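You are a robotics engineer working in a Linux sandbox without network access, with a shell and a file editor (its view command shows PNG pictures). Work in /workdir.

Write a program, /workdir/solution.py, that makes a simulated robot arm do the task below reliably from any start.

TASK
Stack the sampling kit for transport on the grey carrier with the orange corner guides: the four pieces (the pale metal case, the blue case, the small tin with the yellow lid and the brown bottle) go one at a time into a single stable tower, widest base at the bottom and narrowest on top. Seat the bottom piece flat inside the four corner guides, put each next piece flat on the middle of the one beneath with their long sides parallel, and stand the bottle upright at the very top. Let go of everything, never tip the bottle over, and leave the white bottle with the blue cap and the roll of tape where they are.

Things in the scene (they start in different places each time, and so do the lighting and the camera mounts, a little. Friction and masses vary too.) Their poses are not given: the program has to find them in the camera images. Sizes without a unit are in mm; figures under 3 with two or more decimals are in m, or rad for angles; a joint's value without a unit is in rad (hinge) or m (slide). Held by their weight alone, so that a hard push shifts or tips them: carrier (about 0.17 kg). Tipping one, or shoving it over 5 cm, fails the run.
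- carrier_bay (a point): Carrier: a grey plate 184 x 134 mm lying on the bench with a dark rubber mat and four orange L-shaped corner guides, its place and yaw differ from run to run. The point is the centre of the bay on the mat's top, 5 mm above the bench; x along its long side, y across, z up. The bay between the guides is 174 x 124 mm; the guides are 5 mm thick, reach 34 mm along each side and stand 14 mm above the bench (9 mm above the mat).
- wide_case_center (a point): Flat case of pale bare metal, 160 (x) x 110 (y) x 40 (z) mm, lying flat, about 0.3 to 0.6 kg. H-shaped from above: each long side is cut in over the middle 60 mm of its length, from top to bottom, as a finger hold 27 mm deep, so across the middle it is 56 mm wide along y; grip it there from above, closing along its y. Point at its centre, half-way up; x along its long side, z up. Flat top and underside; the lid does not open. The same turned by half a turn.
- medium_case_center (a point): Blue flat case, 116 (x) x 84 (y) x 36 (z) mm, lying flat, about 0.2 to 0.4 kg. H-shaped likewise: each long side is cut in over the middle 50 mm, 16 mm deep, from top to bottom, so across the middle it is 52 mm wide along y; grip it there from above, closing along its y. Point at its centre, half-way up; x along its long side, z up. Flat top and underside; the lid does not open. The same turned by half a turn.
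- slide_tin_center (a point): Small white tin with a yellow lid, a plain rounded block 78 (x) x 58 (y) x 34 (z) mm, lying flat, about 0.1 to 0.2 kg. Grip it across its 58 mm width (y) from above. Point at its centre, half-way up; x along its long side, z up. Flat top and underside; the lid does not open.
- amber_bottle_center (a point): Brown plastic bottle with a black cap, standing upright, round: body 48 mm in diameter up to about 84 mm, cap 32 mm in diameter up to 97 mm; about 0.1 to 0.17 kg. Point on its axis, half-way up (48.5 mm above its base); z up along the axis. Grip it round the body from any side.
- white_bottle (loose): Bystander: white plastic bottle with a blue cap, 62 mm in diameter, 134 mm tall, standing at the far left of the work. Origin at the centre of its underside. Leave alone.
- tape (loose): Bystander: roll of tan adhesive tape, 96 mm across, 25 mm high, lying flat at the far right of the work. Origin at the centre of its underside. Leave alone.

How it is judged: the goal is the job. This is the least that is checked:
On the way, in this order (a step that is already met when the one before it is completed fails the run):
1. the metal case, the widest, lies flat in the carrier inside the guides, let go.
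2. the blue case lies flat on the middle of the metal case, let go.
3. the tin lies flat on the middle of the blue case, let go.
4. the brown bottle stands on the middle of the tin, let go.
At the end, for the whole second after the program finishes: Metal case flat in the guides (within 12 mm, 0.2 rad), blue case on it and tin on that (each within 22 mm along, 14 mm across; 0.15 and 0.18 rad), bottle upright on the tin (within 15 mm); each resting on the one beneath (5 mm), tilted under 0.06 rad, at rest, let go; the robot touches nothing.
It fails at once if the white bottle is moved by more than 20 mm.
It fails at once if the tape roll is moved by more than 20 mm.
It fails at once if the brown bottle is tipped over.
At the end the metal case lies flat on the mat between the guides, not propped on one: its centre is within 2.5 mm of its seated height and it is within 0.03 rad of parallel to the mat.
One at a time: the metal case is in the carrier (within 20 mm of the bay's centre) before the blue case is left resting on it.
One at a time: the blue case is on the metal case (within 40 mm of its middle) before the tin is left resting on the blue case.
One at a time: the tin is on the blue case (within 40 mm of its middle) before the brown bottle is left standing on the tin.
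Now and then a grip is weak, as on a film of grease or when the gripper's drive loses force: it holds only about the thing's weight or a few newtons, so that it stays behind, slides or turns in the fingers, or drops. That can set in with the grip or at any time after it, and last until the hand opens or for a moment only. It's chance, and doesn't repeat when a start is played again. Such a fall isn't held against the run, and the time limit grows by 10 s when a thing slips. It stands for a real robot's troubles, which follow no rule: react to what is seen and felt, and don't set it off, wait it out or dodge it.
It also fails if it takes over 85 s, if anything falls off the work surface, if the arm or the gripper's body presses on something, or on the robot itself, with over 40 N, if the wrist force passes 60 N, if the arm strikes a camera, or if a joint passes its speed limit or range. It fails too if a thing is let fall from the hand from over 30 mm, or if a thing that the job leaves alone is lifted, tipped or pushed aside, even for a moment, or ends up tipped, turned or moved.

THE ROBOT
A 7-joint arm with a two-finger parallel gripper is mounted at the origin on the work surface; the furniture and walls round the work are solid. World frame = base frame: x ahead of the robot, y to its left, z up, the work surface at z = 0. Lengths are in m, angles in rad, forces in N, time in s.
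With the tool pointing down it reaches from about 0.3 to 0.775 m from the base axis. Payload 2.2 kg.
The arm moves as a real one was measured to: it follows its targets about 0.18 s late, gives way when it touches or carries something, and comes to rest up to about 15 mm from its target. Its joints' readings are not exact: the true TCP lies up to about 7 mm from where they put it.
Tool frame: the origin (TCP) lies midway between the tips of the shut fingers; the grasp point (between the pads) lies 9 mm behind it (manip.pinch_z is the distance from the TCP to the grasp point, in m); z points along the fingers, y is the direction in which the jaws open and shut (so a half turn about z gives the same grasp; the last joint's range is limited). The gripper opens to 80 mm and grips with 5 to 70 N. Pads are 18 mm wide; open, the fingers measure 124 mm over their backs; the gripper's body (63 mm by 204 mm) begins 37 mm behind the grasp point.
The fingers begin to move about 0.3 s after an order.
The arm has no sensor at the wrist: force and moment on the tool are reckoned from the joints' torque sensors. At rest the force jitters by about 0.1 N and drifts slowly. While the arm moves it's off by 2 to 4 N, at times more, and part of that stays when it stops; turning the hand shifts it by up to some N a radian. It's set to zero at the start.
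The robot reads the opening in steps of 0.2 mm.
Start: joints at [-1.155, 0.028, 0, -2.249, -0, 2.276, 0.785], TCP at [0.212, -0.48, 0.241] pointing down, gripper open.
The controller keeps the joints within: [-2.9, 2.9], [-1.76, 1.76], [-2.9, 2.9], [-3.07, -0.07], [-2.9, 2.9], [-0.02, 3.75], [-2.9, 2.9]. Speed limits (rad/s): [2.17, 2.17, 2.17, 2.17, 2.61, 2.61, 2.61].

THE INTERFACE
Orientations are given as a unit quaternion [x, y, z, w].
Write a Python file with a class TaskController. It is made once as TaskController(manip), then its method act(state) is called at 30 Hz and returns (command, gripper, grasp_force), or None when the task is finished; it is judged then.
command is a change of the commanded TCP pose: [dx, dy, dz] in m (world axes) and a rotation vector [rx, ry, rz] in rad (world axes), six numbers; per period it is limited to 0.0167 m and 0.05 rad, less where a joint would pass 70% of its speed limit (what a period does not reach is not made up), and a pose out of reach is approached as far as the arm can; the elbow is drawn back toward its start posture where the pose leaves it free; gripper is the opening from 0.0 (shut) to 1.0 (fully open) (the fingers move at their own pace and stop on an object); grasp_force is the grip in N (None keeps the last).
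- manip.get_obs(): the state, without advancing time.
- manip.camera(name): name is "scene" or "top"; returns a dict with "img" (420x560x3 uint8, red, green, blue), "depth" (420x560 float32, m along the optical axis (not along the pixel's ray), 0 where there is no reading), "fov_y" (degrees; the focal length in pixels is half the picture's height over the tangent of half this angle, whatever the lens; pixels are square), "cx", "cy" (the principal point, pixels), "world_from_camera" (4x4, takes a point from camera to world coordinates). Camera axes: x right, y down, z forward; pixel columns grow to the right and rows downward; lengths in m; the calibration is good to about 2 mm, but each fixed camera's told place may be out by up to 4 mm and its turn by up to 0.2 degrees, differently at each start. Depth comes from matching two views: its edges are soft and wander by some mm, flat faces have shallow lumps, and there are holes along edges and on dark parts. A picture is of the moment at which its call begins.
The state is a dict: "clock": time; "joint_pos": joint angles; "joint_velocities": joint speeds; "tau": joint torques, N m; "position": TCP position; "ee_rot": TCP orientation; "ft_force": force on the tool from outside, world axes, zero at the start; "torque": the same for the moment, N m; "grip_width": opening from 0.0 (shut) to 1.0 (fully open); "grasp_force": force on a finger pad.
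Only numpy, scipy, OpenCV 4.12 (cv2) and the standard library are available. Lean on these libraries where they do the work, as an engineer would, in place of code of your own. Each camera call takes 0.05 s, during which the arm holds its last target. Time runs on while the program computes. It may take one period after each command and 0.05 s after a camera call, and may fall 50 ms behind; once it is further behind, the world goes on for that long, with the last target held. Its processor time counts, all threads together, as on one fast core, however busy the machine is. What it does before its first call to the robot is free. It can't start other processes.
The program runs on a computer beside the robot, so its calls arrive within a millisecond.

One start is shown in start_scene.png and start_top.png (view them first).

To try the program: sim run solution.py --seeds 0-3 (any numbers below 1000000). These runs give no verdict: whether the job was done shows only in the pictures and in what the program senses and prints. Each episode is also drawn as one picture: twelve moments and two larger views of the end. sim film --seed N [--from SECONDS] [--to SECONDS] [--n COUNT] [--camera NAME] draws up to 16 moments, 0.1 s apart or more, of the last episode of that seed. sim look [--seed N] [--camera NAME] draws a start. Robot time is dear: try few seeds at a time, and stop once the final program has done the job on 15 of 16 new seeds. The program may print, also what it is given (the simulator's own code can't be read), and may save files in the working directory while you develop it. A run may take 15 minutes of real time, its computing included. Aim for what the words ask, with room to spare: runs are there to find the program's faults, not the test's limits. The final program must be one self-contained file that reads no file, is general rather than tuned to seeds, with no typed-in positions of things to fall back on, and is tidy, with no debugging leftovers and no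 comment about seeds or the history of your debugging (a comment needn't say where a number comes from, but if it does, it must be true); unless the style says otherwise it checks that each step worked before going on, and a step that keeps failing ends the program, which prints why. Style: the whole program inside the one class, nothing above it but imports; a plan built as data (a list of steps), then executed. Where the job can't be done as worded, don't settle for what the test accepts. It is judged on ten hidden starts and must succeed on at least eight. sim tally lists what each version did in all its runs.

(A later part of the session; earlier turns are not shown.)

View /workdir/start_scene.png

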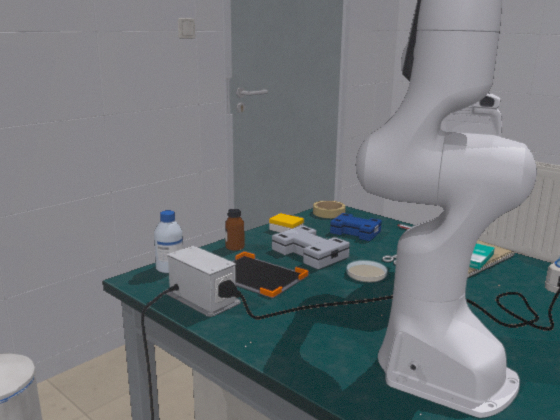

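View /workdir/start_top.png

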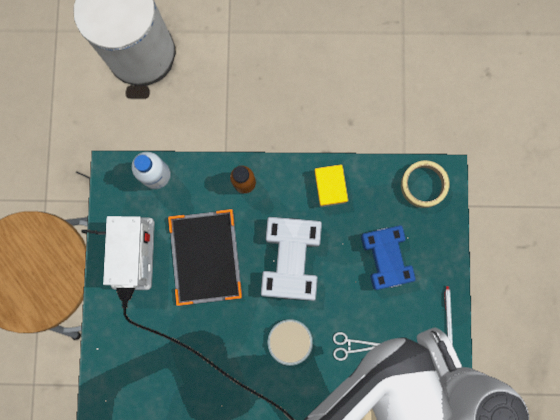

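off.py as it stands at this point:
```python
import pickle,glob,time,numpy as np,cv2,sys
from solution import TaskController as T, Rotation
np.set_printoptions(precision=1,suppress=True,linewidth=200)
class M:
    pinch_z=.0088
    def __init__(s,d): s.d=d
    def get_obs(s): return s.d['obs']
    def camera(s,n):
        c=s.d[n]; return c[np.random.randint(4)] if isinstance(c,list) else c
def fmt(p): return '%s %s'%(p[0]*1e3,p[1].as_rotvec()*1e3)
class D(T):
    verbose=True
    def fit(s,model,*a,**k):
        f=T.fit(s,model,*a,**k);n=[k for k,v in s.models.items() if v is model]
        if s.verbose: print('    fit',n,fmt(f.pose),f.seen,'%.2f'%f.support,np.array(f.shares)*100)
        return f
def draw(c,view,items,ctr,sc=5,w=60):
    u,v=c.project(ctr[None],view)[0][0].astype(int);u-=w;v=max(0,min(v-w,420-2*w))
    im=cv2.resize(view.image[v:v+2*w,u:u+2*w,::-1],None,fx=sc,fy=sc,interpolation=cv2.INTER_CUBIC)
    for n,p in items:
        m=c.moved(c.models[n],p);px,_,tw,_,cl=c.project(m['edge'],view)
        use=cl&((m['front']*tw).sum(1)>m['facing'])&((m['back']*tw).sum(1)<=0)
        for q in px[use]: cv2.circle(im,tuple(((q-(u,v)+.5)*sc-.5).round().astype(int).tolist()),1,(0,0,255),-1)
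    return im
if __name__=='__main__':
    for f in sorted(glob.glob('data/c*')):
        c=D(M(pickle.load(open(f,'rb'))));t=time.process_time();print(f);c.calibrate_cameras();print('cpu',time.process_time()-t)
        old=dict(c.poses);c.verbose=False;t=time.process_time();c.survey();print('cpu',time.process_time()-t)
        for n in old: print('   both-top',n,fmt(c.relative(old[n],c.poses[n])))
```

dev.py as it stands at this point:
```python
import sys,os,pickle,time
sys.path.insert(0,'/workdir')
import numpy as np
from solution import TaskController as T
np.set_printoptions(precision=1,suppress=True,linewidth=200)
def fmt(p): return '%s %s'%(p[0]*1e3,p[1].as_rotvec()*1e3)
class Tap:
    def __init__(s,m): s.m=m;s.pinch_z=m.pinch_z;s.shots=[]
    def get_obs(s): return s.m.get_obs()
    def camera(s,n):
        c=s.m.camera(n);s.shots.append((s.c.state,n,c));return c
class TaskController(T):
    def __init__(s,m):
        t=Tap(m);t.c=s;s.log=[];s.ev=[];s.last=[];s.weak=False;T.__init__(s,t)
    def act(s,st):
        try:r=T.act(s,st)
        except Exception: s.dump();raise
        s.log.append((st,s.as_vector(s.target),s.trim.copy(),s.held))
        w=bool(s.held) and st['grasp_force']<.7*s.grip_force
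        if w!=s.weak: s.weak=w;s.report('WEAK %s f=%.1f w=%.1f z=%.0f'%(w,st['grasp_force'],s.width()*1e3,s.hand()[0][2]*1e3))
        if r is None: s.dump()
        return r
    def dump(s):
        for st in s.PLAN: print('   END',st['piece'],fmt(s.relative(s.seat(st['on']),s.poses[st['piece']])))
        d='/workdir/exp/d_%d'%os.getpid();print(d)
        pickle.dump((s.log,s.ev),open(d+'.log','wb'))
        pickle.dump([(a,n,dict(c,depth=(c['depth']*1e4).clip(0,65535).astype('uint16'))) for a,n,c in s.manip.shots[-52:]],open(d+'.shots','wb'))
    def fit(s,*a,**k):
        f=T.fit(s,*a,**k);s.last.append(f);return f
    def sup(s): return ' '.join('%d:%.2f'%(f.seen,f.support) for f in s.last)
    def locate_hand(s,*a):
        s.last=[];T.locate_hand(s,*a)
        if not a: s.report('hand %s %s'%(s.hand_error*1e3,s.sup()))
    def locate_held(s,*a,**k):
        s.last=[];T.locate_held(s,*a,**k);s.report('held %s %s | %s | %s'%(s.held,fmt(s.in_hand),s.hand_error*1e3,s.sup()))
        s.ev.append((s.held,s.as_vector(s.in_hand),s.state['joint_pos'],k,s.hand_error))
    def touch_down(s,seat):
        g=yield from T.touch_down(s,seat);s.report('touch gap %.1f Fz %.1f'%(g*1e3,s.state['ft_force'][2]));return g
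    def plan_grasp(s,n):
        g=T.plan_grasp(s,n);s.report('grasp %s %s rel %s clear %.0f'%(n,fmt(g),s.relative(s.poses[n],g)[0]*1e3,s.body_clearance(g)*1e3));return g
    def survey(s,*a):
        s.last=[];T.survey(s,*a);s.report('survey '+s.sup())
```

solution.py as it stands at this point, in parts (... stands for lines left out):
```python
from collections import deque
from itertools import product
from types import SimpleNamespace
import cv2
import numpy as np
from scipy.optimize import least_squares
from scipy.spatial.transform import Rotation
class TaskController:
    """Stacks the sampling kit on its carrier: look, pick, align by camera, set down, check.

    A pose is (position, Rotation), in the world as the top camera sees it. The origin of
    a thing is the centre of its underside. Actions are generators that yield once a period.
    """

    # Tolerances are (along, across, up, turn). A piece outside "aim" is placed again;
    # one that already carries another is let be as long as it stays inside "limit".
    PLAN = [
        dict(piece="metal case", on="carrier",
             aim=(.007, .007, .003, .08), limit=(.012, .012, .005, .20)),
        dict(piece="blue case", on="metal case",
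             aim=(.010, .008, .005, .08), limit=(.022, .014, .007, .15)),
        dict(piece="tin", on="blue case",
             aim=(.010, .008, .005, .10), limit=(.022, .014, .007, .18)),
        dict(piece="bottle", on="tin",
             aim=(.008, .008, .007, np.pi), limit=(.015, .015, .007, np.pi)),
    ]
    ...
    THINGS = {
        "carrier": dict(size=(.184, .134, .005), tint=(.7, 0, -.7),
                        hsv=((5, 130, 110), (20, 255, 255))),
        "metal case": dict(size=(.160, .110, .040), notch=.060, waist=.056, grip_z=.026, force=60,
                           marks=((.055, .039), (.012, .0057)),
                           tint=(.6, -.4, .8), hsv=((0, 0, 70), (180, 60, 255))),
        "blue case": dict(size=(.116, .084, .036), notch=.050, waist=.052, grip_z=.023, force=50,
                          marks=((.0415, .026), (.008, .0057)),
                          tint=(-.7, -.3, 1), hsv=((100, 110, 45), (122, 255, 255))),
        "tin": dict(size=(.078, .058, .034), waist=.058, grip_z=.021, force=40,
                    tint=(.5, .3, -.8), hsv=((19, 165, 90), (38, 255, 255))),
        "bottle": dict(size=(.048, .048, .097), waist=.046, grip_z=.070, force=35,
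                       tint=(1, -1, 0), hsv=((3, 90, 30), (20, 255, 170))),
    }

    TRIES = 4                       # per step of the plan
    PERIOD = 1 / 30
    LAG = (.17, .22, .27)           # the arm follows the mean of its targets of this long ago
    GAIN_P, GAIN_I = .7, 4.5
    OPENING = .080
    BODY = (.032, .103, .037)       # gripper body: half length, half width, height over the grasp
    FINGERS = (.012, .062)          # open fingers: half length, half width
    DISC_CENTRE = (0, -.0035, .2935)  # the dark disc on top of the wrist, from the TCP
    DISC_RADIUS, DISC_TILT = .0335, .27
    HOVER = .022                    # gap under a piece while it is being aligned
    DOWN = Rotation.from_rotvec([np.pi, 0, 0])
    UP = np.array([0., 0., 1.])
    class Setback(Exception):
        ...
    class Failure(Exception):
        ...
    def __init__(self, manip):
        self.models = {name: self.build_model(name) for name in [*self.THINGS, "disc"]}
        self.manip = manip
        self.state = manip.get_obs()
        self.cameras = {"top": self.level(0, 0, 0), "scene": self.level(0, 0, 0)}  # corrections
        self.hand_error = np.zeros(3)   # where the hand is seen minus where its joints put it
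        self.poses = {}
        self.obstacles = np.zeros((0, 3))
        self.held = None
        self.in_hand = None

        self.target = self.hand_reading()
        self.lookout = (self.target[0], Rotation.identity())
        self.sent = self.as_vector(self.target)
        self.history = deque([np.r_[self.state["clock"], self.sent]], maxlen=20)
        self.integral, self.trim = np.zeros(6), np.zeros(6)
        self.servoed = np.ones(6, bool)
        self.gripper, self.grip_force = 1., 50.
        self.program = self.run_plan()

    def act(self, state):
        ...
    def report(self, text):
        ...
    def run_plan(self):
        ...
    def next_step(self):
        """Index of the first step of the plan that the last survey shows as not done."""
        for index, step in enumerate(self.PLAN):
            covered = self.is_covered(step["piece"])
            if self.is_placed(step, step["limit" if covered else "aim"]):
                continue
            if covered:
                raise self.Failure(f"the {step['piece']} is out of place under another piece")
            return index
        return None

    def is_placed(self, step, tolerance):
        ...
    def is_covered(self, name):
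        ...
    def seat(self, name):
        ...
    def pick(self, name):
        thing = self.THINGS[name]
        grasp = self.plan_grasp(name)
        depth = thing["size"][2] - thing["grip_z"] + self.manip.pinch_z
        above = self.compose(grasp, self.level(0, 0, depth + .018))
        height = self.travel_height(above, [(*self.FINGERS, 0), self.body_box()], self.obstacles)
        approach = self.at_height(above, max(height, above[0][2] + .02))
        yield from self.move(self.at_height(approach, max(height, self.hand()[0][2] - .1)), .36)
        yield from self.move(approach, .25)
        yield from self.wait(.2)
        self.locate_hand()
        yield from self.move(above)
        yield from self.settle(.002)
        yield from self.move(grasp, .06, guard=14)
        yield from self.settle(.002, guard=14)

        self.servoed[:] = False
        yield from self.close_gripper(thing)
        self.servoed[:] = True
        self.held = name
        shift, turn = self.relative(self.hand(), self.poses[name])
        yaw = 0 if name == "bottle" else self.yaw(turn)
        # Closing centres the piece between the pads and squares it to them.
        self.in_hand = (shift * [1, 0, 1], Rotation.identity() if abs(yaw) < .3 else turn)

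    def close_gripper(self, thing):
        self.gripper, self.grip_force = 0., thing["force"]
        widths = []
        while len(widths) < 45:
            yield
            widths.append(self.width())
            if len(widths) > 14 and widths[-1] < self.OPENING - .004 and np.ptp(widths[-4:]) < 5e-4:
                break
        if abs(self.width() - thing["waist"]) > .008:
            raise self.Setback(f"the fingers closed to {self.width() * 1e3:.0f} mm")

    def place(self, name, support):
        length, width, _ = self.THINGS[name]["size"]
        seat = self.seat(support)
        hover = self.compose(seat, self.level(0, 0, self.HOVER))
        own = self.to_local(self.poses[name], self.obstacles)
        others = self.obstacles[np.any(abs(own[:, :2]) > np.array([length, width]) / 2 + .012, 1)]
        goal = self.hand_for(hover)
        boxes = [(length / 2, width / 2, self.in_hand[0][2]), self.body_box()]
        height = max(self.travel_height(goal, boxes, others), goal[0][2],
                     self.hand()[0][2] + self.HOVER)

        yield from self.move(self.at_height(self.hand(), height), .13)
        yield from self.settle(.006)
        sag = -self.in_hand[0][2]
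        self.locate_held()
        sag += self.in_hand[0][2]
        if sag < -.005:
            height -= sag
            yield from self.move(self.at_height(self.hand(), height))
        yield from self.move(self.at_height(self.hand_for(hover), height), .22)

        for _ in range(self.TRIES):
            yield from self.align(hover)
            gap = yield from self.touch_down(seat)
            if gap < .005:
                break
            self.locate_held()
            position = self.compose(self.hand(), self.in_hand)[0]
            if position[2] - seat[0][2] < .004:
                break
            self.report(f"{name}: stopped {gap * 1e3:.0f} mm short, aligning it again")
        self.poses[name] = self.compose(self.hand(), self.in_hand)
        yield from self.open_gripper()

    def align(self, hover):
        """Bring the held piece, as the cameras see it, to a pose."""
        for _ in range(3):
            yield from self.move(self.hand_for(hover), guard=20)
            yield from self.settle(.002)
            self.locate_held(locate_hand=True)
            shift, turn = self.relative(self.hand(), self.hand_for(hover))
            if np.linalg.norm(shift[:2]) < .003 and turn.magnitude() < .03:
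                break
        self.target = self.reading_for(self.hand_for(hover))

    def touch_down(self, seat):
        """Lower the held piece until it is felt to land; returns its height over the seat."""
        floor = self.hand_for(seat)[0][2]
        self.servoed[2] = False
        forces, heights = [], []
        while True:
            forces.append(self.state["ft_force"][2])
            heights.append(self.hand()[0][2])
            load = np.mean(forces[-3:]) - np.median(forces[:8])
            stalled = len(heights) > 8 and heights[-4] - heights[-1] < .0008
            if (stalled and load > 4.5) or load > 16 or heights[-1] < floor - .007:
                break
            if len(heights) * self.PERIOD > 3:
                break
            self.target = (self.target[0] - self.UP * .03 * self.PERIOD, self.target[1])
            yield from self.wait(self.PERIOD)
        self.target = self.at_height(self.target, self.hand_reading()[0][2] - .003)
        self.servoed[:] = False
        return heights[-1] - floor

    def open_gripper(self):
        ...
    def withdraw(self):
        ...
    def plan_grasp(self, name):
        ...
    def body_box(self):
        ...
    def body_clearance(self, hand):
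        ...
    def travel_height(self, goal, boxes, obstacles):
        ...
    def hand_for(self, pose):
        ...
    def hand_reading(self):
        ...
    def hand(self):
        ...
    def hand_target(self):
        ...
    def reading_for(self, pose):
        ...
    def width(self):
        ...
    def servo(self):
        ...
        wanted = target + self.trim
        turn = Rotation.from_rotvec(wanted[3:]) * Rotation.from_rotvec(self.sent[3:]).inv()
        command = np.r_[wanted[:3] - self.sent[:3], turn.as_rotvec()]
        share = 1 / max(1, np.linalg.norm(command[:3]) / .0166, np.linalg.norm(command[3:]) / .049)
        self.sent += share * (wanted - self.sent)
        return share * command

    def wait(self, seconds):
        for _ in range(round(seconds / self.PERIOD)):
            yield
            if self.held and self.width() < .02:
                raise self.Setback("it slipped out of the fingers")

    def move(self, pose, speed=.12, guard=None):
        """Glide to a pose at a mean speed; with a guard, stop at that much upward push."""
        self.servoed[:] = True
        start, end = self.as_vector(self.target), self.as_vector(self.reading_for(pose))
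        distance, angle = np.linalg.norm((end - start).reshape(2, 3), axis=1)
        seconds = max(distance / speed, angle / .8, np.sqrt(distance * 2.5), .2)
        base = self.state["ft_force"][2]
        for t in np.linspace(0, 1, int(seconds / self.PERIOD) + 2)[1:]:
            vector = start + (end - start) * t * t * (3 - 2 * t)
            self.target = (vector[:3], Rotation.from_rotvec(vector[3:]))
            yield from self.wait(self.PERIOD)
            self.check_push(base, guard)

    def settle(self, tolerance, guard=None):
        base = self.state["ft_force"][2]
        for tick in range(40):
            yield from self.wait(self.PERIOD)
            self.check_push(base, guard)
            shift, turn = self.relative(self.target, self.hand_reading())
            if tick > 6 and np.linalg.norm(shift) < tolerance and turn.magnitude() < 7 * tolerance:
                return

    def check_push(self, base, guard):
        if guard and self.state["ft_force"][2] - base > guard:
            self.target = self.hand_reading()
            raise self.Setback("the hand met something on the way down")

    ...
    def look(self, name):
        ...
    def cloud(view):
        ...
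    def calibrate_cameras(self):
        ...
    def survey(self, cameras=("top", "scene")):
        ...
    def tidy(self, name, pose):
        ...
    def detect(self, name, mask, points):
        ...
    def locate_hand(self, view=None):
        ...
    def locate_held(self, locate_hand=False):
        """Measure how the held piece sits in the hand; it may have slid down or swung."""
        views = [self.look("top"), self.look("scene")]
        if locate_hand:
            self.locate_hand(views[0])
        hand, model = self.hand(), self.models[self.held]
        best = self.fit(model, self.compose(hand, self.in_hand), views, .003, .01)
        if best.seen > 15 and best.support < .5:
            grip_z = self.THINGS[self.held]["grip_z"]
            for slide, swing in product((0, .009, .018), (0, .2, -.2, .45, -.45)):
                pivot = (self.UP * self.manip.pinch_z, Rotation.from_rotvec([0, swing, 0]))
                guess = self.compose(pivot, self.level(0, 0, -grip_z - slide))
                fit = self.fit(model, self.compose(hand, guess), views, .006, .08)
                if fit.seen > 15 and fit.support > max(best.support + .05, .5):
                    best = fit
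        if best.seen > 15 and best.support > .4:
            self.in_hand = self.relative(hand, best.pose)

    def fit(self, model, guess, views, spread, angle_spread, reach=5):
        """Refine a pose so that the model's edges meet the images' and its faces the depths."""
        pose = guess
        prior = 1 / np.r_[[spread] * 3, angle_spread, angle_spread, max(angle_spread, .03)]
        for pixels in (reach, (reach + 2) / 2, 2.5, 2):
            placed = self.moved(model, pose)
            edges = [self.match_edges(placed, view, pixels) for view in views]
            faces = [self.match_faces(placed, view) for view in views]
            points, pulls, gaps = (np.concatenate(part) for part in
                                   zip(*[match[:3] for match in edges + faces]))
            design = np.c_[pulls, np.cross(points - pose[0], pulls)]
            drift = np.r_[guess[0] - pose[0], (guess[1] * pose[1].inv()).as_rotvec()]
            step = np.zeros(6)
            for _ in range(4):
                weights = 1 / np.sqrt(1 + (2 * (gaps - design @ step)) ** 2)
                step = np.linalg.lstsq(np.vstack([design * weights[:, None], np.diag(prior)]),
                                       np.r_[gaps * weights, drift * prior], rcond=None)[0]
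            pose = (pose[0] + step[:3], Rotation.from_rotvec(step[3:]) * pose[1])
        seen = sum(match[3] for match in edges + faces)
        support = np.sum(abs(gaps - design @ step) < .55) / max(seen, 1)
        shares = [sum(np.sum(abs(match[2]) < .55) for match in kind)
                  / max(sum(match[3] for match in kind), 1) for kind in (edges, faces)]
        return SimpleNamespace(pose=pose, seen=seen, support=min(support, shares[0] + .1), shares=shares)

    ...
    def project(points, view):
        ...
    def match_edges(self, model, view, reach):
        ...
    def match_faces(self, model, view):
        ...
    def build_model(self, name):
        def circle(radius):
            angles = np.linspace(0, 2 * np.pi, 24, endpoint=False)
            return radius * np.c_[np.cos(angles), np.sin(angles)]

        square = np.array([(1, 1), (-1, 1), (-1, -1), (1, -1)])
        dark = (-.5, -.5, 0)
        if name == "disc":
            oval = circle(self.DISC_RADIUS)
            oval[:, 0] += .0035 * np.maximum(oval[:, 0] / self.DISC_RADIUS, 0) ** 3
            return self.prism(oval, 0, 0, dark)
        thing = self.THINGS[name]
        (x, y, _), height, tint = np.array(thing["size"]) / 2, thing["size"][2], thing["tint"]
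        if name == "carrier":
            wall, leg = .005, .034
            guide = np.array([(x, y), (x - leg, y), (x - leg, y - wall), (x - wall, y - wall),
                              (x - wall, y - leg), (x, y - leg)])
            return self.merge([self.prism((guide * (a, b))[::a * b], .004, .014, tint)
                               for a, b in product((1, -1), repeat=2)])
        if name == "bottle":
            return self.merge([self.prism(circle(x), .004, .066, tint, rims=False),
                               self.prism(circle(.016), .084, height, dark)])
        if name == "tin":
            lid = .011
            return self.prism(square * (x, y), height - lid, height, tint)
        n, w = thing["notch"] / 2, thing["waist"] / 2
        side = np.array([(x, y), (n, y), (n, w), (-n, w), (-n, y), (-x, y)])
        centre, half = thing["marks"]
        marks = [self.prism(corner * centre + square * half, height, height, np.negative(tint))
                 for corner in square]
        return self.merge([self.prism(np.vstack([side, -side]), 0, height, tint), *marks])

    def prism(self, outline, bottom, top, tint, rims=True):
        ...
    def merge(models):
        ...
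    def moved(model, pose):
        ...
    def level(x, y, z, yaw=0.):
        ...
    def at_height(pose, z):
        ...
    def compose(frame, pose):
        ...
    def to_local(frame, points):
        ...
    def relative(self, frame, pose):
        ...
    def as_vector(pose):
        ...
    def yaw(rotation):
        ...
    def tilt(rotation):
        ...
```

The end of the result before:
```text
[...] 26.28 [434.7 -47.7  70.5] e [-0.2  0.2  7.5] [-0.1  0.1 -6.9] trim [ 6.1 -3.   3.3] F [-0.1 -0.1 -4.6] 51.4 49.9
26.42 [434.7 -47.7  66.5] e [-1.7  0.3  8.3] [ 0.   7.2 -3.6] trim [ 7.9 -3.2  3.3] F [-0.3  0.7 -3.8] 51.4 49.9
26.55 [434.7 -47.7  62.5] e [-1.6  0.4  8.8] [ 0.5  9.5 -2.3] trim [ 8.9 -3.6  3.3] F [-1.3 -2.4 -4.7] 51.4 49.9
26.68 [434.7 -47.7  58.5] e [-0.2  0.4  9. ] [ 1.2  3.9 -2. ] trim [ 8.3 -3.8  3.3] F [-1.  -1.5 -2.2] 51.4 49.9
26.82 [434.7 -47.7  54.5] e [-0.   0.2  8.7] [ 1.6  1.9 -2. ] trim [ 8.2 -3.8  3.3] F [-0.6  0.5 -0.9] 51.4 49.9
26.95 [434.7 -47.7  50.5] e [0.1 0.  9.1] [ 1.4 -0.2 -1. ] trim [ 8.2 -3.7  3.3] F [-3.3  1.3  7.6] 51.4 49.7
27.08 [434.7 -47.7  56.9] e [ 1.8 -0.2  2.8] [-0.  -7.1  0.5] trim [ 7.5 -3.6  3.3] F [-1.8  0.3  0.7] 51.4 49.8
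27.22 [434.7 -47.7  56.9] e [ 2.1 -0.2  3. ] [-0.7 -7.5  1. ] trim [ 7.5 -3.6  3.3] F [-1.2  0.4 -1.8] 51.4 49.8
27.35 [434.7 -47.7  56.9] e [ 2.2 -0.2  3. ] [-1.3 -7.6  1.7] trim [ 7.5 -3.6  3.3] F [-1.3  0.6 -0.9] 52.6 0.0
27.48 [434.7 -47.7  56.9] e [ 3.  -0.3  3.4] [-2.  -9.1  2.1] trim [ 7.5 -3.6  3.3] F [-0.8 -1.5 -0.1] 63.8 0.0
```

```bash
cd /workdir; rm exp/d_*.shots; cat > p2.py <<'E'
s=open('solution.py').read()
def rep(a,b):
    global s
    assert s.count(a)==1,(s.count(a),a)
    s=s.replace(a,b)
rep('GAIN_P, GAIN_I = .7, 4.5','GAIN_P, GAIN_I = .4, 3.2')
rep('limit=(.012, .012, .005, .20)','limit=(.012, .012, .004, .20)')
rep('lid = .011','lid = .014')
rep('.004, .014, tint)','.002, .0125, tint)')
rep('''    TRIES = 4                       # per step of the plan
''','''    TRIES = 4                       # per step of the plan
    STEP_TIME = 14
''')
rep('''        self.in_hand = None

''','''        self.in_hand = None
        self.deadline = 85

''')
rep('''    # one that already carries another is let be as long as it stays inside "limit".''','''    # "limit" applies instead if it already carries another or there is no time to redo it.''')
rep('''            if self.is_placed(step, step["limit" if covered else "aim"]):
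''','''            late = self.state["clock"] + self.STEP_TIME * (len(self.PLAN) - index) > self.deadline
            if self.is_placed(step, step["limit" if covered or late else "aim"]):
''')
rep('''                raise self.Setback("it slipped out''','''                self.deadline += 10
                raise self.Setback("it slipped out''')
rep('''        self.servoed[:] = False
        yield from self.close_gripper(thing)
        self.servoed[:] = True
        self.held = name
''','''        yield from self.grip(thing)
        self.held = name
''')
rep('''    def close_gripper(self, thing):
        self.gripper, self.grip_force = 0., thing["force"]
        widths = []
        while len(widths) < 45:
            yield
            widths.append(self.width())
            if len(widths) > 14 and widths[-1] < self.OPENING - .004 and np.ptp(widths[-4:]) < 5e-4:
                break
        if abs(self.width() - thing["waist"]) > .008:
            raise self.Setback(f"the fingers closed to {self.width() * 1e3:.0f} mm")
''','''    def grip(self, thing):
        """Close on a piece; if the pads feel too little force, open and take hold again."""
        self.servoed[:] = False
        for _ in range(self.TRIES):
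            self.gripper, self.grip_force = 0., thing["force"]
            widths = [self.width()]
            while len(widths) < 45 and (widths[-1] > widths[0] - .004 or np.ptp(widths[-4:]) > 5e-4):
                yield
                widths.append(self.width())
            if abs(self.width() - thing["waist"]) > .008:
                raise self.Setback(f"the fingers closed to {self.width() * 1e3:.0f} mm")
            if self.state["grasp_force"] > thing["force"] / 2:
                return
            self.report("weak grip, taking hold again")
            yield from self.open_gripper()
        raise self.Setback("the grip stays weak")
''')
rep('''            if gap < .005:
                break
            self.locate_held()
            position = self.compose(self.hand(), self.in_hand)[0]
            if position[2] - seat[0][2] < .004:
                break
''','''            if gap < .005 or not self.locate_held():
                break
            gap = self.hand()[0][2] - self.hand_for(seat)[0][2]
            if gap < .005:
                break
''')
rep('''        floor = self.hand_for(seat)[0][2]
''','''        floor, speed = self.hand_for(seat)[0][2], .03
''')
rep('''            if (stalled and load > 4.5) or load > 16 or heights[-1] < floor - .007:
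                break
            if len(heights) * self.PERIOD > 3:
                break
            self.target = (self.target[0] - self.UP * .03 * self.PERIOD, self.target[1])
            yield from self.wait(self.PERIOD)
        self.target = self.at_height(self.target, self.hand_reading()[0][2] - .003)
        self.servoed[:] = False
        return heights[-1] - floor
''','''            gap = heights[-1] - floor
            landed = stalled and load > (4.5 if gap < .006 else 8)
            if landed or load > 18 or gap < -.007:
                break
            if len(heights) * self.PERIOD > 4:
                raise self.Setback("it never landed")
            self.target = (self.target[0] - self.UP * speed * self.PERIOD, self.target[1])
            yield from self.wait(self.PERIOD)
        self.target = (self.target[0] + self.UP * speed * np.mean(self.LAG), self.target[1])
        self.servoed[:] = False
        return gap
''')
rep('''        self.servoed[:] = True
        start, end =''','''        if not self.servoed.all():
            self.resume_servo()
        start, end =''')
rep('''    def wait(self, seconds):''','''    def resume_servo(self):
        """Restart the feedback from where the hand is, without a jump in the command."""
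        self.target = self.hand_reading()
        self.trim = self.integral = self.sent - self.as_vector(self.target)
        self.history.clear()
        self.servoed[:] = True

    def wait(self, seconds):''')
rep('''        for tick in range(40):
            yield from self.wait(self.PERIOD)
''','''        for tick in range(40):
            before = self.hand_reading()[0]
            yield from self.wait(self.PERIOD)
''')
rep('''            if tick > 6 and np.linalg.norm(shift) < tolerance and turn.magnitude() < 7 * tolerance:
                return
''','''            near = np.linalg.norm(shift) < tolerance and turn.magnitude() < 7 * tolerance
            if tick > 6 and near and np.linalg.norm(self.hand_reading()[0] - before) < tolerance / 6:
                return
''')
rep('''            self.target = self.hand_reading()
            raise self.Setback("the hand met''','''            self.target = self.hand_reading()
            self.servoed[:] = False
            raise self.Setback("the hand met''')
rep('''        if best.seen > 15 and best.support > .4:
            self.in_hand = self.relative(hand, best.pose)
''','''        found = best.seen > 25 and best.support > .55
        if found:
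            self.in_hand = self.relative(hand, best.pose)
        return found
''')
rep('''        if best.seen > 15 and best.support < .5:''','''        if best.seen > 25 and best.support < .65:''')
rep('''if fit.seen > 15 and fit.support > max(best.support + .05, .5):''','''if fit.seen > 25 and fit.support > best.support + .05:''')
rep('''        shares = [sum(np.sum(abs(match[2]) < .55) for match in kind)
                  / max(sum(match[3] for match in kind), 1) for kind in (edges, faces)]
        return SimpleNamespace(pose=pose, seen=seen, support=min(support, shares[0] + .1), shares=shares)
''','''        outline = sum(np.sum(abs(match[2]) < .55) for match in edges) \\
            / max(sum(match[3] for match in edges), 1)
        return SimpleNamespace(pose=pose, seen=seen, support=min(support, outline + .1))
''')
rep('''        yield from self.move(above)
        yield from self.settle(.002)
        yield from self.move(grasp, .06, guard=14)
        yield from self.settle(.002, guard=14)
''','''        yield from self.move(above, .16)
        yield from self.settle(.003)
        yield from self.move(grasp, .05, guard=14)
        yield from self.settle(.003, guard=14)
''')
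rep('''            yield from self.settle(.002)
            self.locate_held(locate''','''            yield from self.settle(.0025)
            self.locate_held(locate''')
open('solution.py','w').write(s)
E
python3 p2.py; sed -i "s/,np.array(f.shares)\*100)/)/" off.py; sed -i 's/s.last=\[\];T.locate_held(s,\*a,\*\*k);/s.last=[];r=T.locate_held(s,*a,**k);/; s/k,s.hand_error))$/k,s.hand_error));return r/' dev.py; sim run dev.py --seeds 4-11 > r1.txt; grep -v -e survey -e "hand \[" -e drawn r1.txt | cut -c1-170
```

```text
seed 4: ran (62.35 s, 0.18 s of it while the program computed)
  peaks (forces smoothed over 0.04 s; joint_speed as a share of its limit): {'wrist_N': 8.0, 'joint_speed': 0.57}
  printed:
    [  0.0 s] grasp metal case [ 430.1 -226.2   16.1] [   0.     0.  -199.3] rel [ 0.  -0.  17.2] clear 86
    [  5.4 s] WEAK True f=33.7 w=55.5 z=14
    [  6.0 s] metal case: it slipped out of the fingers
    [  6.0 s] WEAK False f=0.0 w=18.9 z=67
    [  7.8 s] grasp metal case [ 430.1 -230.2   16.2] [   0.     0.  -214.8] rel [-0.   0.  17.2] clear 83
    [ 14.3 s] held metal case [ -1.6  -0.3 -16.7] [ 3.1  0.3 -2. ] | [-2.3  4.   0.5] | 299:0.85
    [ 16.3 s] held metal case [ -1.5  -1.  -16.4] [6.8 6.5 2.7] | [-3.3  3.4  0.8] | 69:1.00 310:0.88
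    [ 17.4 s] touch gap 0.4 Fz 5.4
    [ 20.4 s] grasp blue case [ 433.2 -407.9   12.6] [  0.    0.  -19.6] rel [-0.   0.  14.2] clear 118
    [ 26.3 s] held blue case [ -1.9   1.1 -10.6] [ 0.1  1.5 -0.9] | [-1.9  4.2  0.3] | 115:0.74
    [ 28.6 s] WEAK True f=22.7 w=51.6 z=84
    [ 28.6 s] WEAK False f=50.0 w=51.4 z=83
    [ 29.4 s] held blue case [ -1.7   0.2 -15.8] [  4.5   4.3 -12.3] | [-3.2  3.2  1.3] | 68:0.97 212:0.76
    [ 30.7 s] held blue case [ -2.1  -0.1 -16.3] [  7.7   7.6 -11.4] | [-3.3  3.2  1.4] | 69:0.99 207:0.73
    [ 31.9 s] touch gap 4.6 Fz 1.7
    [ 34.7 s] grasp tin [ 593.8 -330.3   10.6] [  0.    0.  183.1] rel [-0.   0.  12.2] clear 88
    [ 41.2 s] held tin [ -0.2   0.5 -12.1] [ 2.   1.  -0.7] | [-2.8  3.9  0.4] | 46:0.85
    [ 44.1 s] held tin [ 0.8  0.3 -9.8] [4.6 2.5 1. ] | [-3.   3.3  1. ] | 69:0.96 53:0.94
    [ 45.2 s] touch gap 0.9 Fz 2.7
    [ 47.9 s] grasp bottle [ 592.7 -116.1   60.2] [0. 0. 0.] rel [-0.   0.  61.2] clear 45
    [ 54.8 s] held bottle [  1.5   1.4 -60.2] [-0.9  1.3 -0.7] | [-2.9  3.4  0.1] | 62:0.82
    [ 56.8 s] held bottle [  2.3   1.5 -60.1] [-1.2  2.  -0.7] | [-2.5  3.2  0.8] | 68:0.94 54:0.81
    [ 58.0 s] touch gap 0.4 Fz 6.5
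    [ 60.8 s] the tower is complete
       END metal case [ 0.9 -0.9 -0.4] [0.3 0.6 1.4]
       END blue case [ 2.  -1.1  1. ] [ 0.2  0.3 -5.8]
       END tin [-0.9 -1.3  0.4] [  0.2   0.2 -12.3]
       END bottle [ 4.2 -0.5 -1.9] [  0.3  -0.1 188.6]
    /workdir/exp/d_1449
seed 5: ran (53.02 s, 0.2 s of it while the program computed)
  peaks (forces smoothed over 0.04 s; joint_speed as a share of its limit): {'wrist_N': 6.69, 'joint_speed': 0.56}
  printed:
    [  0.0 s] grasp metal case [435.3 -39.4  16.2] [   0.     0.  -275.3] rel [ 0.  -6.  17.2] clear 6
    [  6.9 s] held metal case [ -2.9  -0.9 -14.6] [ 5.4 -1.8 -8.6] | [0.1 1.8 1. ] | 304:0.87
    [ 10.3 s] held metal case [ -1.4   0.1 -15.8] [11.3 -6.4 -5.3] | [ 0.4  3.8 -0.1] | 69:1.00 322:0.80
    [ 10.9 s] held metal case [ -1.1   0.2 -15.5] [ 16.7 -10.1  -7. ] | [ 0.3  3.7 -0.1] | 69:0.99 319:0.82
    [ 12.4 s] touch gap -1.9 Fz -0.8
    [ 14.7 s] grasp blue case [ 425.5 -227.2   13.1] [   0.     0.  -214.7] rel [-0.   0.  14.2] clear 94
    [ 20.9 s] held blue case [ -0.7  -0.3 -12.3] [  3.5  -1.1 -17. ] | [1.  2.8 0.2] | 176:0.69
    [ 23.4 s] held blue case [ -0.8   1.  -11.3] [ 2.  -1.9 -5.8] | [ 0.4  3.4 -0.2] | 68:0.97 168:0.83
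    [ 24.7 s] touch gap 2.2 Fz 1.7
    [ 26.9 s] grasp tin [ 588.4 -305.9   11.6] [  0.    0.  -44.5] rel [-0.   0.  12.2] clear 64
    [ 33.1 s] held tin [ -0.2   1.5 -12.6] [ 1.6  1.6 -0.9] | [ 0.1  3.2 -0.5] | 53:0.87
    [ 35.3 s] held tin [ -0.2   1.5 -12.6] [ 1.6  1.6 -0.9] | [0.8 3.4 0. ] | 69:0.94 7:0.43
    [ 36.4 s] touch gap 0.4 Fz 5.6
    [ 38.5 s] grasp bottle [ 598.2 -120.2   59.8] [0. 0. 0.] rel [ 0.   0.  61.2] clear 45
    [ 45.6 s] held bottle [  1.8   0.7 -61. ] [-0.1  0.6 -0.7] | [ 0.2  2.5 -0.5] | 54:0.85
    [ 47.9 s] held bottle [  1.8   0.7 -61. ] [-0.1  0.6 -0.7] | [1.1 3.5 0.3] | 69:0.94 9:0.89
    [ 49.2 s] touch gap 0.2 Fz 4.4
    [ 51.5 s] the tower is complete
       END metal case [-2.1  3.4  0.4] [0.5 0.3 5.8]
       END blue case [-1.6  0.9  0.3] [ 0.2  0.2 13.7]
       END tin [ 0.4 -0.1 -0. ] [-0.   0.1  8.1]
       END bottle [ 5.2  1.2 -0.8] [-0.4 -0.1 59.9]
    /workdir/exp/d_1452
seed 6: ran (54.95 s, 0.17 s of it while the program computed)
  peaks (forces smoothed over 0.04 s; joint_speed as a share of its limit): {'wrist_N': 6.45, 'joint_speed': 0.5}
  printed:
    [  0.0 s] grasp metal case [433.5 -47.5  17. ] [   0.    0. -102.] rel [ 0.  -3.  17.2] clear 13
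    [  6.7 s] held metal case [ -2.3  -0.6 -14.6] [ 3.9 -0.6 -0.9] | [0.4 1.2 1.5] | 320:0.80
    [ 10.2 s] held metal case [ -1.5   0.9 -14. ] [ 2.6 -3.6 -6.2] | [2.2 1.8 1.5] | 69:0.97 274:0.85
    [ 10.8 s] held metal case [ -1.7   0.5 -13.5] [ 1.2 -6.2 -6.7] | [2.3 2.1 1.4] | 69:0.99 282:0.86
    [ 12.1 s] touch gap 1.2 Fz -2.6
    [ 14.4 s] grasp blue case [ 440.9 -224.    14.4] [  0.    0.  285.5] rel [-0.   0.  14.2] clear 72
    [ 20.6 s] held blue case [  1.6   1.6 -12.3] [  3.4  -2.3 -18.9] | [1.4 1.6 2.1] | 202:0.69
    [ 23.2 s] held blue case [ -1.4   1.6 -10.5] [  2.9  -2.9 -18.8] | [2.2 2.1 2.4] | 69:0.97 104:0.83
    [ 24.6 s] touch gap 3.2 Fz 3.4
    [ 26.8 s] grasp tin [ 598.1 -124.    12.2] [   0.     0.  -112.3] rel [-0.   0.  12.2] clear 58
    [ 33.5 s] held tin [ -1.7   0.8 -10.1] [ 1.4  0.3 -1.7] | [0.1 2.2 1.8] | 53:0.71
    [ 35.8 s] held tin [ -1.7   0.8 -10.1] [ 1.4  0.3 -1.7] | [2.2 1.9 1.7] | 69:0.96 5:0.40
    [ 37.4 s] held tin [ -1.7   0.8 -10.1] [ 1.4  0.3 -1.7] | [2.4 1.9 1.3] | 69:0.94 2:0.00
    [ 38.8 s] touch gap -0.1 Fz 3.0
    [ 40.9 s] grasp bottle [ 596.5 -317.8   61.9] [0. 0. 0.] rel [-0.  -0.  61.2] clear 89
    [ 47.5 s] held bottle [  3.6   1.9 -62.1] [-1.6  1.7  0.6] | [1.5 2.4 1.6] | 52:0.83
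    [ 49.8 s] held bottle [  3.6   1.9 -62.1] [-1.6  1.7  0.6] | [2.7 1.8 1.2] | 68:0.88 12:0.33
    [ 51.1 s] touch gap -1.3 Fz 3.6
    [ 53.4 s] the tower is complete
       END metal case [-0.6  2.6  0.3] [ 0.5 -0.2 -0.9]
       END blue case [-0.1  1.5  1.3] [-0.1  0.6 20.1]
       END tin [-1.1  2.4 -1.1] [ 0.   0.2 20.2]
       END bottle [ 1.5 -0.4 -1.5] [-0.4  0.4 -2.3]
    /workdir/exp/d_1453
seed 7: ran (55.08 s, 0.13 s of it while the program computed)
  peaks (forces smoothed over 0.04 s; joint_speed as a share of its limit): {'wrist_N': 8.27, 'joint_speed': 0.47}
  printed:
    [  0.0 s] grasp metal case [ 431.4 -217.2   17.4] [  0.    0.  194.9] rel [ 0.   0.  17.2] clear 93
    [  6.9 s] held metal case [ -1.5   1.6 -15.3] [ 4.5 -2.3 -6.3] | [1.1 2.4 2.4] | 348:0.89
    [  9.4 s] held metal case [ -1.2   2.1 -13.5] [ 8.8 -3.1 -5.5] | [ 2.3  2.7 -0.4] | 69:0.97 305:0.77
    [ 10.0 s] held metal case [ -1.    2.2 -13.6] [11.9 -4.3 -5.3] | [2.1 2.8 0. ] | 69:0.94 313:0.76
    [ 11.5 s] touch gap -1.6 Fz -3.1
    [ 13.8 s] grasp blue case [434.8 -37.2  14.5] [   0.     0.  -174.5] rel [-0.  -6.  14.2] clear 3
    [ 20.4 s] held blue case [ -3.2  -0.8 -11.3] [ 0.3 -3.4 -8.8] | [-0.   2.2  1.8] | 197:0.66
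    [ 22.9 s] held blue case [ -2.2   0.6 -10. ] [ -0.4  -3.6 -10.4] | [2.  3.3 1.2] | 68:0.97 113:0.81
    [ 23.9 s] held blue case [-2.2  1.5 -9.9] [ -1.3  -4.9 -14. ] | [2.2 3.  1. ] | 69:0.97 124:0.79
    [ 24.9 s] touch gap 3.9 Fz 4.6
    [ 27.2 s] grasp tin [ 593.2 -131.7   13. ] [  0.    0.  198.5] rel [-0.   0.  12.2] clear 45
    [ 34.0 s] held tin [ -0.7   1.  -11.5] [ 2.1  1.1 -0.1] | [0.1 2.9 2.1] | 56:0.80
    [ 36.3 s] held tin [ -0.7   1.  -11.5] [ 2.1  1.1 -0.1] | [2.2 2.7 0.8] | 69:0.94 4:0.50
    [ 37.8 s] held tin [ -0.7   1.  -11.5] [ 2.1  1.1 -0.1] | [2.1 2.8 1.1] | 69:0.94 2:1.00
    [ 39.2 s] touch gap -0.6 Fz 4.1
    [ 41.3 s] grasp bottle [ 595.8 -306.8   62.2] [ 0.  0. -0.] rel [ 0.  -0.  61.2] clear 86
    [ 47.8 s] held bottle [  2.    2.4 -62. ] [-1.8  1.9  0.3] | [1.1 3.3 2.1] | 58:0.81
    [ 50.0 s] held bottle [  2.    2.4 -62. ] [-1.8  1.9  0.3] | [2.2 2.3 0.9] | 69:0.85 0:0.00
    [ 51.3 s] touch gap -2.5 Fz 6.4
    [ 53.5 s] the tower is complete
       END metal case [-2.7  2.1  0.5] [0.6 0.3 6.3]
       END blue case [0.7 1.6 0.2] [ 0.3  0.3 12. ]
       END tin [-2.6  2.4 -0.5] [0.  0.2 7.3]
       END bottle [-3.4 -2.9 -1.6] [-0.1  0.1 82.5]
    /workdir/exp/d_1454
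seed 8: ran (61.3 s, 0.13 s of it while the program computed)
  peaks (forces smoothed over 0.04 s; joint_speed as a share of its limit): {'wrist_N': 8.93, 'joint_speed': 0.56}
  printed:
    [  0.0 s] grasp metal case [ 425.5 -411.4   15.7] [  0.    0.  -74.1] rel [ 0.   0.  17.2] clear 99
    [  6.4 s] held metal case [ -1.9   0.8 -14.3] [-0.3  2.6  2.4] | [1.1 1.8 0.9] | 176:0.84
    [  9.4 s] held metal case [ -1.6  -0.1 -15.5] [4.9 4.1 4.8] | [-1.2  1.4  1.9] | 69:0.93 279:0.85
    [ 10.8 s] touch gap -1.8 Fz 3.7
    [ 13.7 s] grasp blue case [ 437.4 -227.9   13.4] [   0.     0.  -194.1] rel [-0.   0.  14.2] clear 77
    [ 19.7 s] held blue case [ -0.3  -0.3 -12.3] [  3.8  -0.9 -15.1] | [0.4 1.7 1.6] | 186:0.69
    [ 21.9 s] held blue case [ -0.8   0.2 -11.9] [ 6.7 -3.8 -8.4] | [-1.2  1.   2.6] | 69:1.00 201:0.71
    [ 22.9 s] touch gap 1.7 Fz 10.6
    [ 25.8 s] grasp tin [ 590.3 -310.5   11.8] [   0.     0.  -104.6] rel [-0.   0.  12.2] clear 67
    [ 32.2 s] held tin [ -0.4   1.8 -12.5] [ 1.6  1.7 -0.9] | [0.1 2.  0.7] | 55:0.84
    [ 35.0 s] held tin [  0.6   2.1 -11.9] [3.4 3.  0.8] | [-0.9  1.1  1.9] | 69:0.97 47:0.91
    [ 36.2 s] touch gap 0.9 Fz 5.1
    [ 38.9 s] grasp bottle [ 587.9 -122.1   59.6] [0. 0. 0.] rel [ 0.   0.  61.2] clear 61
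    [ 44.5 s] WEAK True f=19.7 w=45.8 z=60
    [ 45.1 s] bottle: it slipped out of the fingers
    [ 45.1 s] WEAK False f=0.0 w=17.0 z=116
    [ 46.9 s] grasp bottle [ 590.2 -123.1   59.4] [0. 0. 0.] rel [-0.  -0.  61.2] clear 63
    [ 53.8 s] held bottle [  2.    1.5 -60.7] [-1.6  1.9 -1.7] | [-0.4  1.5  1. ] | 54:0.94
    [ 55.8 s] held bottle [  1.7   1.2 -60.7] [-2.2  2.5 -2.5] | [-0.5  1.   1.9] | 69:0.94 55:0.89
    [ 57.0 s] touch gap -0.6 Fz 3.6
    [ 59.8 s] the tower is complete
       END metal case [-0.5 -0.4 -0.1] [  0.2  -0.2 -15.3]
       END blue case [ 1.8 -0.6  0.5] [0.1 0.6 1.9]
       END tin [ 0.  -2.3 -0.1] [ 0.2  0.1 -3.1]
       END bottle [ 4.4 -0.9 -2.4] [ -0.   -0.1 -92.9]
    /workdir/exp/d_1494
seed 9: ran (61.38 s, 0.08 s of it while the program computed)
  peaks (forces smoothed over 0.04 s; joint_speed as a share of its limit): {'wrist_N': 6.18, 'joint_speed': 0.62}
  printed:
    [  0.0 s] grasp metal case [ 441.4 -215.    16.3] [  0.    0.  250.6] rel [ 0.   0.  17.2] clear 128
    [  7.1 s] held metal case [ -1.3   1.3 -17. ] [4.3 1.4 2.1] | [5.2 4.5 0.9] | 354:0.88
    [  9.7 s] held metal case [ -0.4   1.2 -17.9] [ 5.7 -0.3  1.7] | [5.9 5.4 1. ] | 69:1.00 328:0.78
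    [ 10.3 s] held metal case [ -0.8   1.4 -17.2] [ 7.9 -1.6  4. ] | [5.9 5.3 0.7] | 69:0.97 347:0.79
    [ 11.7 s] touch gap -0.2 Fz -5.1
    [ 14.0 s] grasp blue case [442.8 -45.6  13.4] [   0.    0. -352.] rel [-0.  -3.  14.2] clear 14
    [ 19.6 s] WEAK True f=15.8 w=51.6 z=11
    [ 20.1 s] blue case: it slipped out of the fingers
    [ 20.1 s] WEAK False f=0.0 w=13.8 z=80
    [ 22.1 s] grasp blue case [442.6 -45.9  13.7] [   0.     0.  -371.2] rel [-0.   0.  14.2] clear 14
    [ 28.1 s] held blue case [ -2.8  -0.2 -10.9] [  3.   -0.8 -18.6] | [4.6 3.5 1. ] | 199:0.79
    [ 30.7 s] held blue case [ -2.8   0.9 -11.2] [  2.4  -2.4 -11.8] | [5.8 5.4 1.1] | 68:0.99 148:0.76
    [ 31.3 s] held blue case [ -2.6   1.5 -11.1] [ 2.2 -4.5 -5.5] | [5.9 5.2 0.9] | 69:0.97 138:0.78
    [ 32.5 s] touch gap 3.1 Fz 1.9
    [ 34.7 s] grasp tin [ 590.5 -301.2   11.8] [ 0.   0.  71.8] rel [-0.   0.  12.2] clear 54
    [ 41.1 s] held tin [ -0.6   0.7 -12.7] [ 1.7  1.2 -0.9] | [ 4.9  4.8 -0.3] | 51:0.71
    [ 43.4 s] held tin [ -0.6   0.7 -12.7] [ 1.7  1.2 -0.9] | [6.1 5.2 0.1] | 68:0.97 6:0.50
    [ 44.5 s] touch gap -0.0 Fz 2.5
    [ 46.6 s] grasp bottle [ 604.8 -121.9   60.6] [ 0.  0. -0.] rel [ 0.   0.  61.2] clear 86
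    [ 53.5 s] held bottle [  3.2   2.4 -61.7] [-1.8  1.5 -1.7] | [ 4.4  4.  -0.3] | 57:0.91
    [ 55.9 s] held bottle [  3.2   2.4 -61.7] [-1.8  1.5 -1.7] | [6.3 5.5 0.6] | 69:0.96 1:1.00
    [ 56.5 s] held bottle [  3.2   2.4 -61.7] [-1.8  1.5 -1.7] | [ 6.4  5.2 -0.5] | 69:0.96 8:0.75
    [ 57.7 s] touch gap 0.1 Fz 1.7
    [ 59.9 s] the tower is complete
       END metal case [-1.3  2.3  0.2] [  0.5  -0.3 -11. ]
       END blue case [1.1 0.2 0.8] [ 0.3  0.4 -1.1]
       END tin [ 0.2  0.3 -1.1] [ 0.2  0.3 17.1]
       END bottle [1.5 1.2 0.1] [  -0.5    0.6 -125.5]
    /workdir/exp/d_1502
seed 10: ran (53.11 s, 0.06 s of it while the program computed)
  peaks (forces smoothed over 0.04 s; joint_speed as a share of its limit): {'wrist_N': 7.04, 'joint_speed': 0.49}
  printed:
    [  0.0 s] grasp metal case [ 433.1 -230.3   15.9] [  0.    0.  204.4] rel [ 0.   0.  17.2] clear 128
    [  6.7 s] held metal case [ -1.4   3.2 -14.9] [ 5.2 -4.4 -7.2] | [ 1.4  2.8 -0.6] | 352:0.89
    [  9.2 s] held metal case [ -0.8   1.1 -16.1] [ 7.7 -6.4  0.3] | [ 1.3  4.7 -0.6] | 69:1.00 309:0.80
    [  9.8 s] held metal case [  0.    0.7 -16.2] [ 8.3 -6.4  8.1] | [ 1.3  4.6 -0.8] | 69:1.00 301:0.78
    [ 11.2 s] touch gap -0.6 Fz -3.4
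    [ 13.5 s] grasp blue case [440.  -44.4  14.1] [   0.     0.  -132.2] rel [-0.   0.  14.2] clear 12
    [ 20.4 s] held blue case [ -2.7   0.8 -10.9] [ 4.1 -1.6 -9.5] | [0.9 1.9 0.4] | 210:0.82
    [ 22.7 s] held blue case [ -1.7   1.7 -11.1] [ 3.9 -3.5 -9.8] | [ 1.2  4.4 -0.7] | 69:1.00 173:0.85
    [ 23.3 s] held blue case [ -1.5   1.8 -11.1] [ 4.1 -5.7 -8.4] | [ 1.2  4.5 -0.7] | 69:1.00 163:0.80
    [ 24.4 s] touch gap 3.1 Fz 3.0
    [ 26.6 s] grasp tin [ 594.4 -330.9   11.4] [   0.     0.  -147.8] rel [-0.   0.  12.2] clear 55
    [ 33.1 s] held tin [ -0.3   1.8 -12.5] [ 1.4  1.7 -0.9] | [ 0.7  3.5 -1.4] | 44:0.84
    [ 35.2 s] held tin [ -0.3   1.8 -12.5] [ 1.4  1.7 -0.9] | [ 1.4  4.2 -0.7] | 69:1.00 7:0.43
    [ 36.2 s] touch gap 1.1 Fz 2.3
    [ 38.3 s] grasp bottle [ 595.4 -118.9   61.1] [0. 0. 0.] rel [ 0.   0.  61.2] clear 83
    [ 45.2 s] held bottle [  3.9   1.4 -61.4] [-0.5  0.6 -0.7] | [ 0.2  2.7 -0.4] | 58:0.78
    [ 47.5 s] held bottle [  3.9   1.4 -61.4] [-0.5  0.6 -0.7] | [ 1.7  3.9 -0.6] | 69:0.99 1:1.00
    [ 48.1 s] held bottle [  3.9   1.4 -61.4] [-0.5  0.6 -0.7] | [ 1.7  4.2 -0.4] | 69:0.99 0:0.00
    [ 49.4 s] touch gap 0.8 Fz 4.8
    [ 51.6 s] the tower is complete
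       END metal case [-1.9  2.6 -0. ] [0.5 0.2 1.1]
       END blue case [1.8 0.5 0.7] [ 0.4  0.3 10.2]
       END tin [0.9 0.5 0.2] [ 0.   0.2 -1.6]
       END bottle [ 1.9  1.4 -0.4] [ -0.4   0.2 135.2]
    /workdir/exp/d_1510
seed 11: ran (53.37 s, 0.05 s of it while the program computed)
  peaks (forces smoothed over 0.04 s; joint_speed as a share of its limit): {'wrist_N': 7.48, 'joint_speed': 0.52}
  printed:
    [  0.0 s] grasp metal case [ 434.  -407.6   17.5] [   0.     0.  -217.5] rel [-0.  -0.  17.2] clear 72
    [  5.9 s] held metal case [ -2.3   0.4 -16.4] [-2.  -1.2  2.9] | [-3.5  2.7  0.7] | 201:0.86
    [  8.8 s] held metal case [ -2.4  -1.1 -17.4] [-1.4  1.4  2.2] | [-5.4  1.4  0.9] | 69:1.00 300:0.87
    [ 10.0 s] touch gap 0.2 Fz 0.6
    [ 12.9 s] grasp blue case [ 422.2 -217.2   13.2] [0.  0.  9.6] rel [-0.   0.  14.2] clear 110
    [ 19.3 s] held blue case [ -0.5   0.5 -11.7] [ 4.1 -1.2 -1.6] | [-3.3  2.2  1.1] | 196:0.80
    [ 21.4 s] held blue case [ -1.1   0.  -11.1] [  6.3  -1.5 -10. ] | [-5.2  1.4  0.6] | 69:1.00 191:0.82
    [ 22.0 s] held blue case [ -1.2   0.5 -11.1] [  8.1  -1.8 -13. ] | [-5.4  1.2  1.1] | 69:1.00 200:0.83
    [ 23.1 s] touch gap 2.3 Fz 2.1
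    [ 25.9 s] grasp tin [ 583.4 -146.     9.9] [ 0.  0. 75.] rel [-0.   0.  12.2] clear 28
    [ 32.5 s] held tin [  0.2   1.3 -11. ] [ 1.6  1.7 -0.4] | [-4.8  2.1  0.1] | 49:0.90
    [ 34.5 s] held tin [  0.9   0.6 -10.5] [4.  2.8 2.6] | [-5.   1.2  0.5] | 69:0.99 52:0.92
    [ 35.6 s] touch gap 0.0 Fz 8.6
    [ 38.3 s] grasp bottle [ 584.7 -298.9   59.6] [0. 0. 0.] rel [ 0.  -0.  61.2] clear 122
    [ 45.2 s] held bottle [  1.8   1.6 -62. ] [-0.8  0.8  0.5] | [-3.8  2.7 -0.5] | 62:0.85
    [ 48.0 s] held bottle [  1.8   0.8 -62.3] [-2.1  2.1  0.1] | [-4.5  1.3  0.5] | 69:0.97 58:0.91
    [ 49.1 s] touch gap -0.4 Fz 5.4
    [ 51.9 s] the tower is complete
       END metal case [ 0.1 -1.4  0.4] [0.  0.7 2.1]
       END blue case [ 2.9 -1.5  1.1] [0.3 0.2 6.6]
       END tin [-0.5 -0.8 -0.3] [  0.2   0.1 -15.4]
       END bottle [ 3.6  0.5 -1.5] [  0.2  -0.1 202.4]
    /workdir/exp/d_1518
8 run
```

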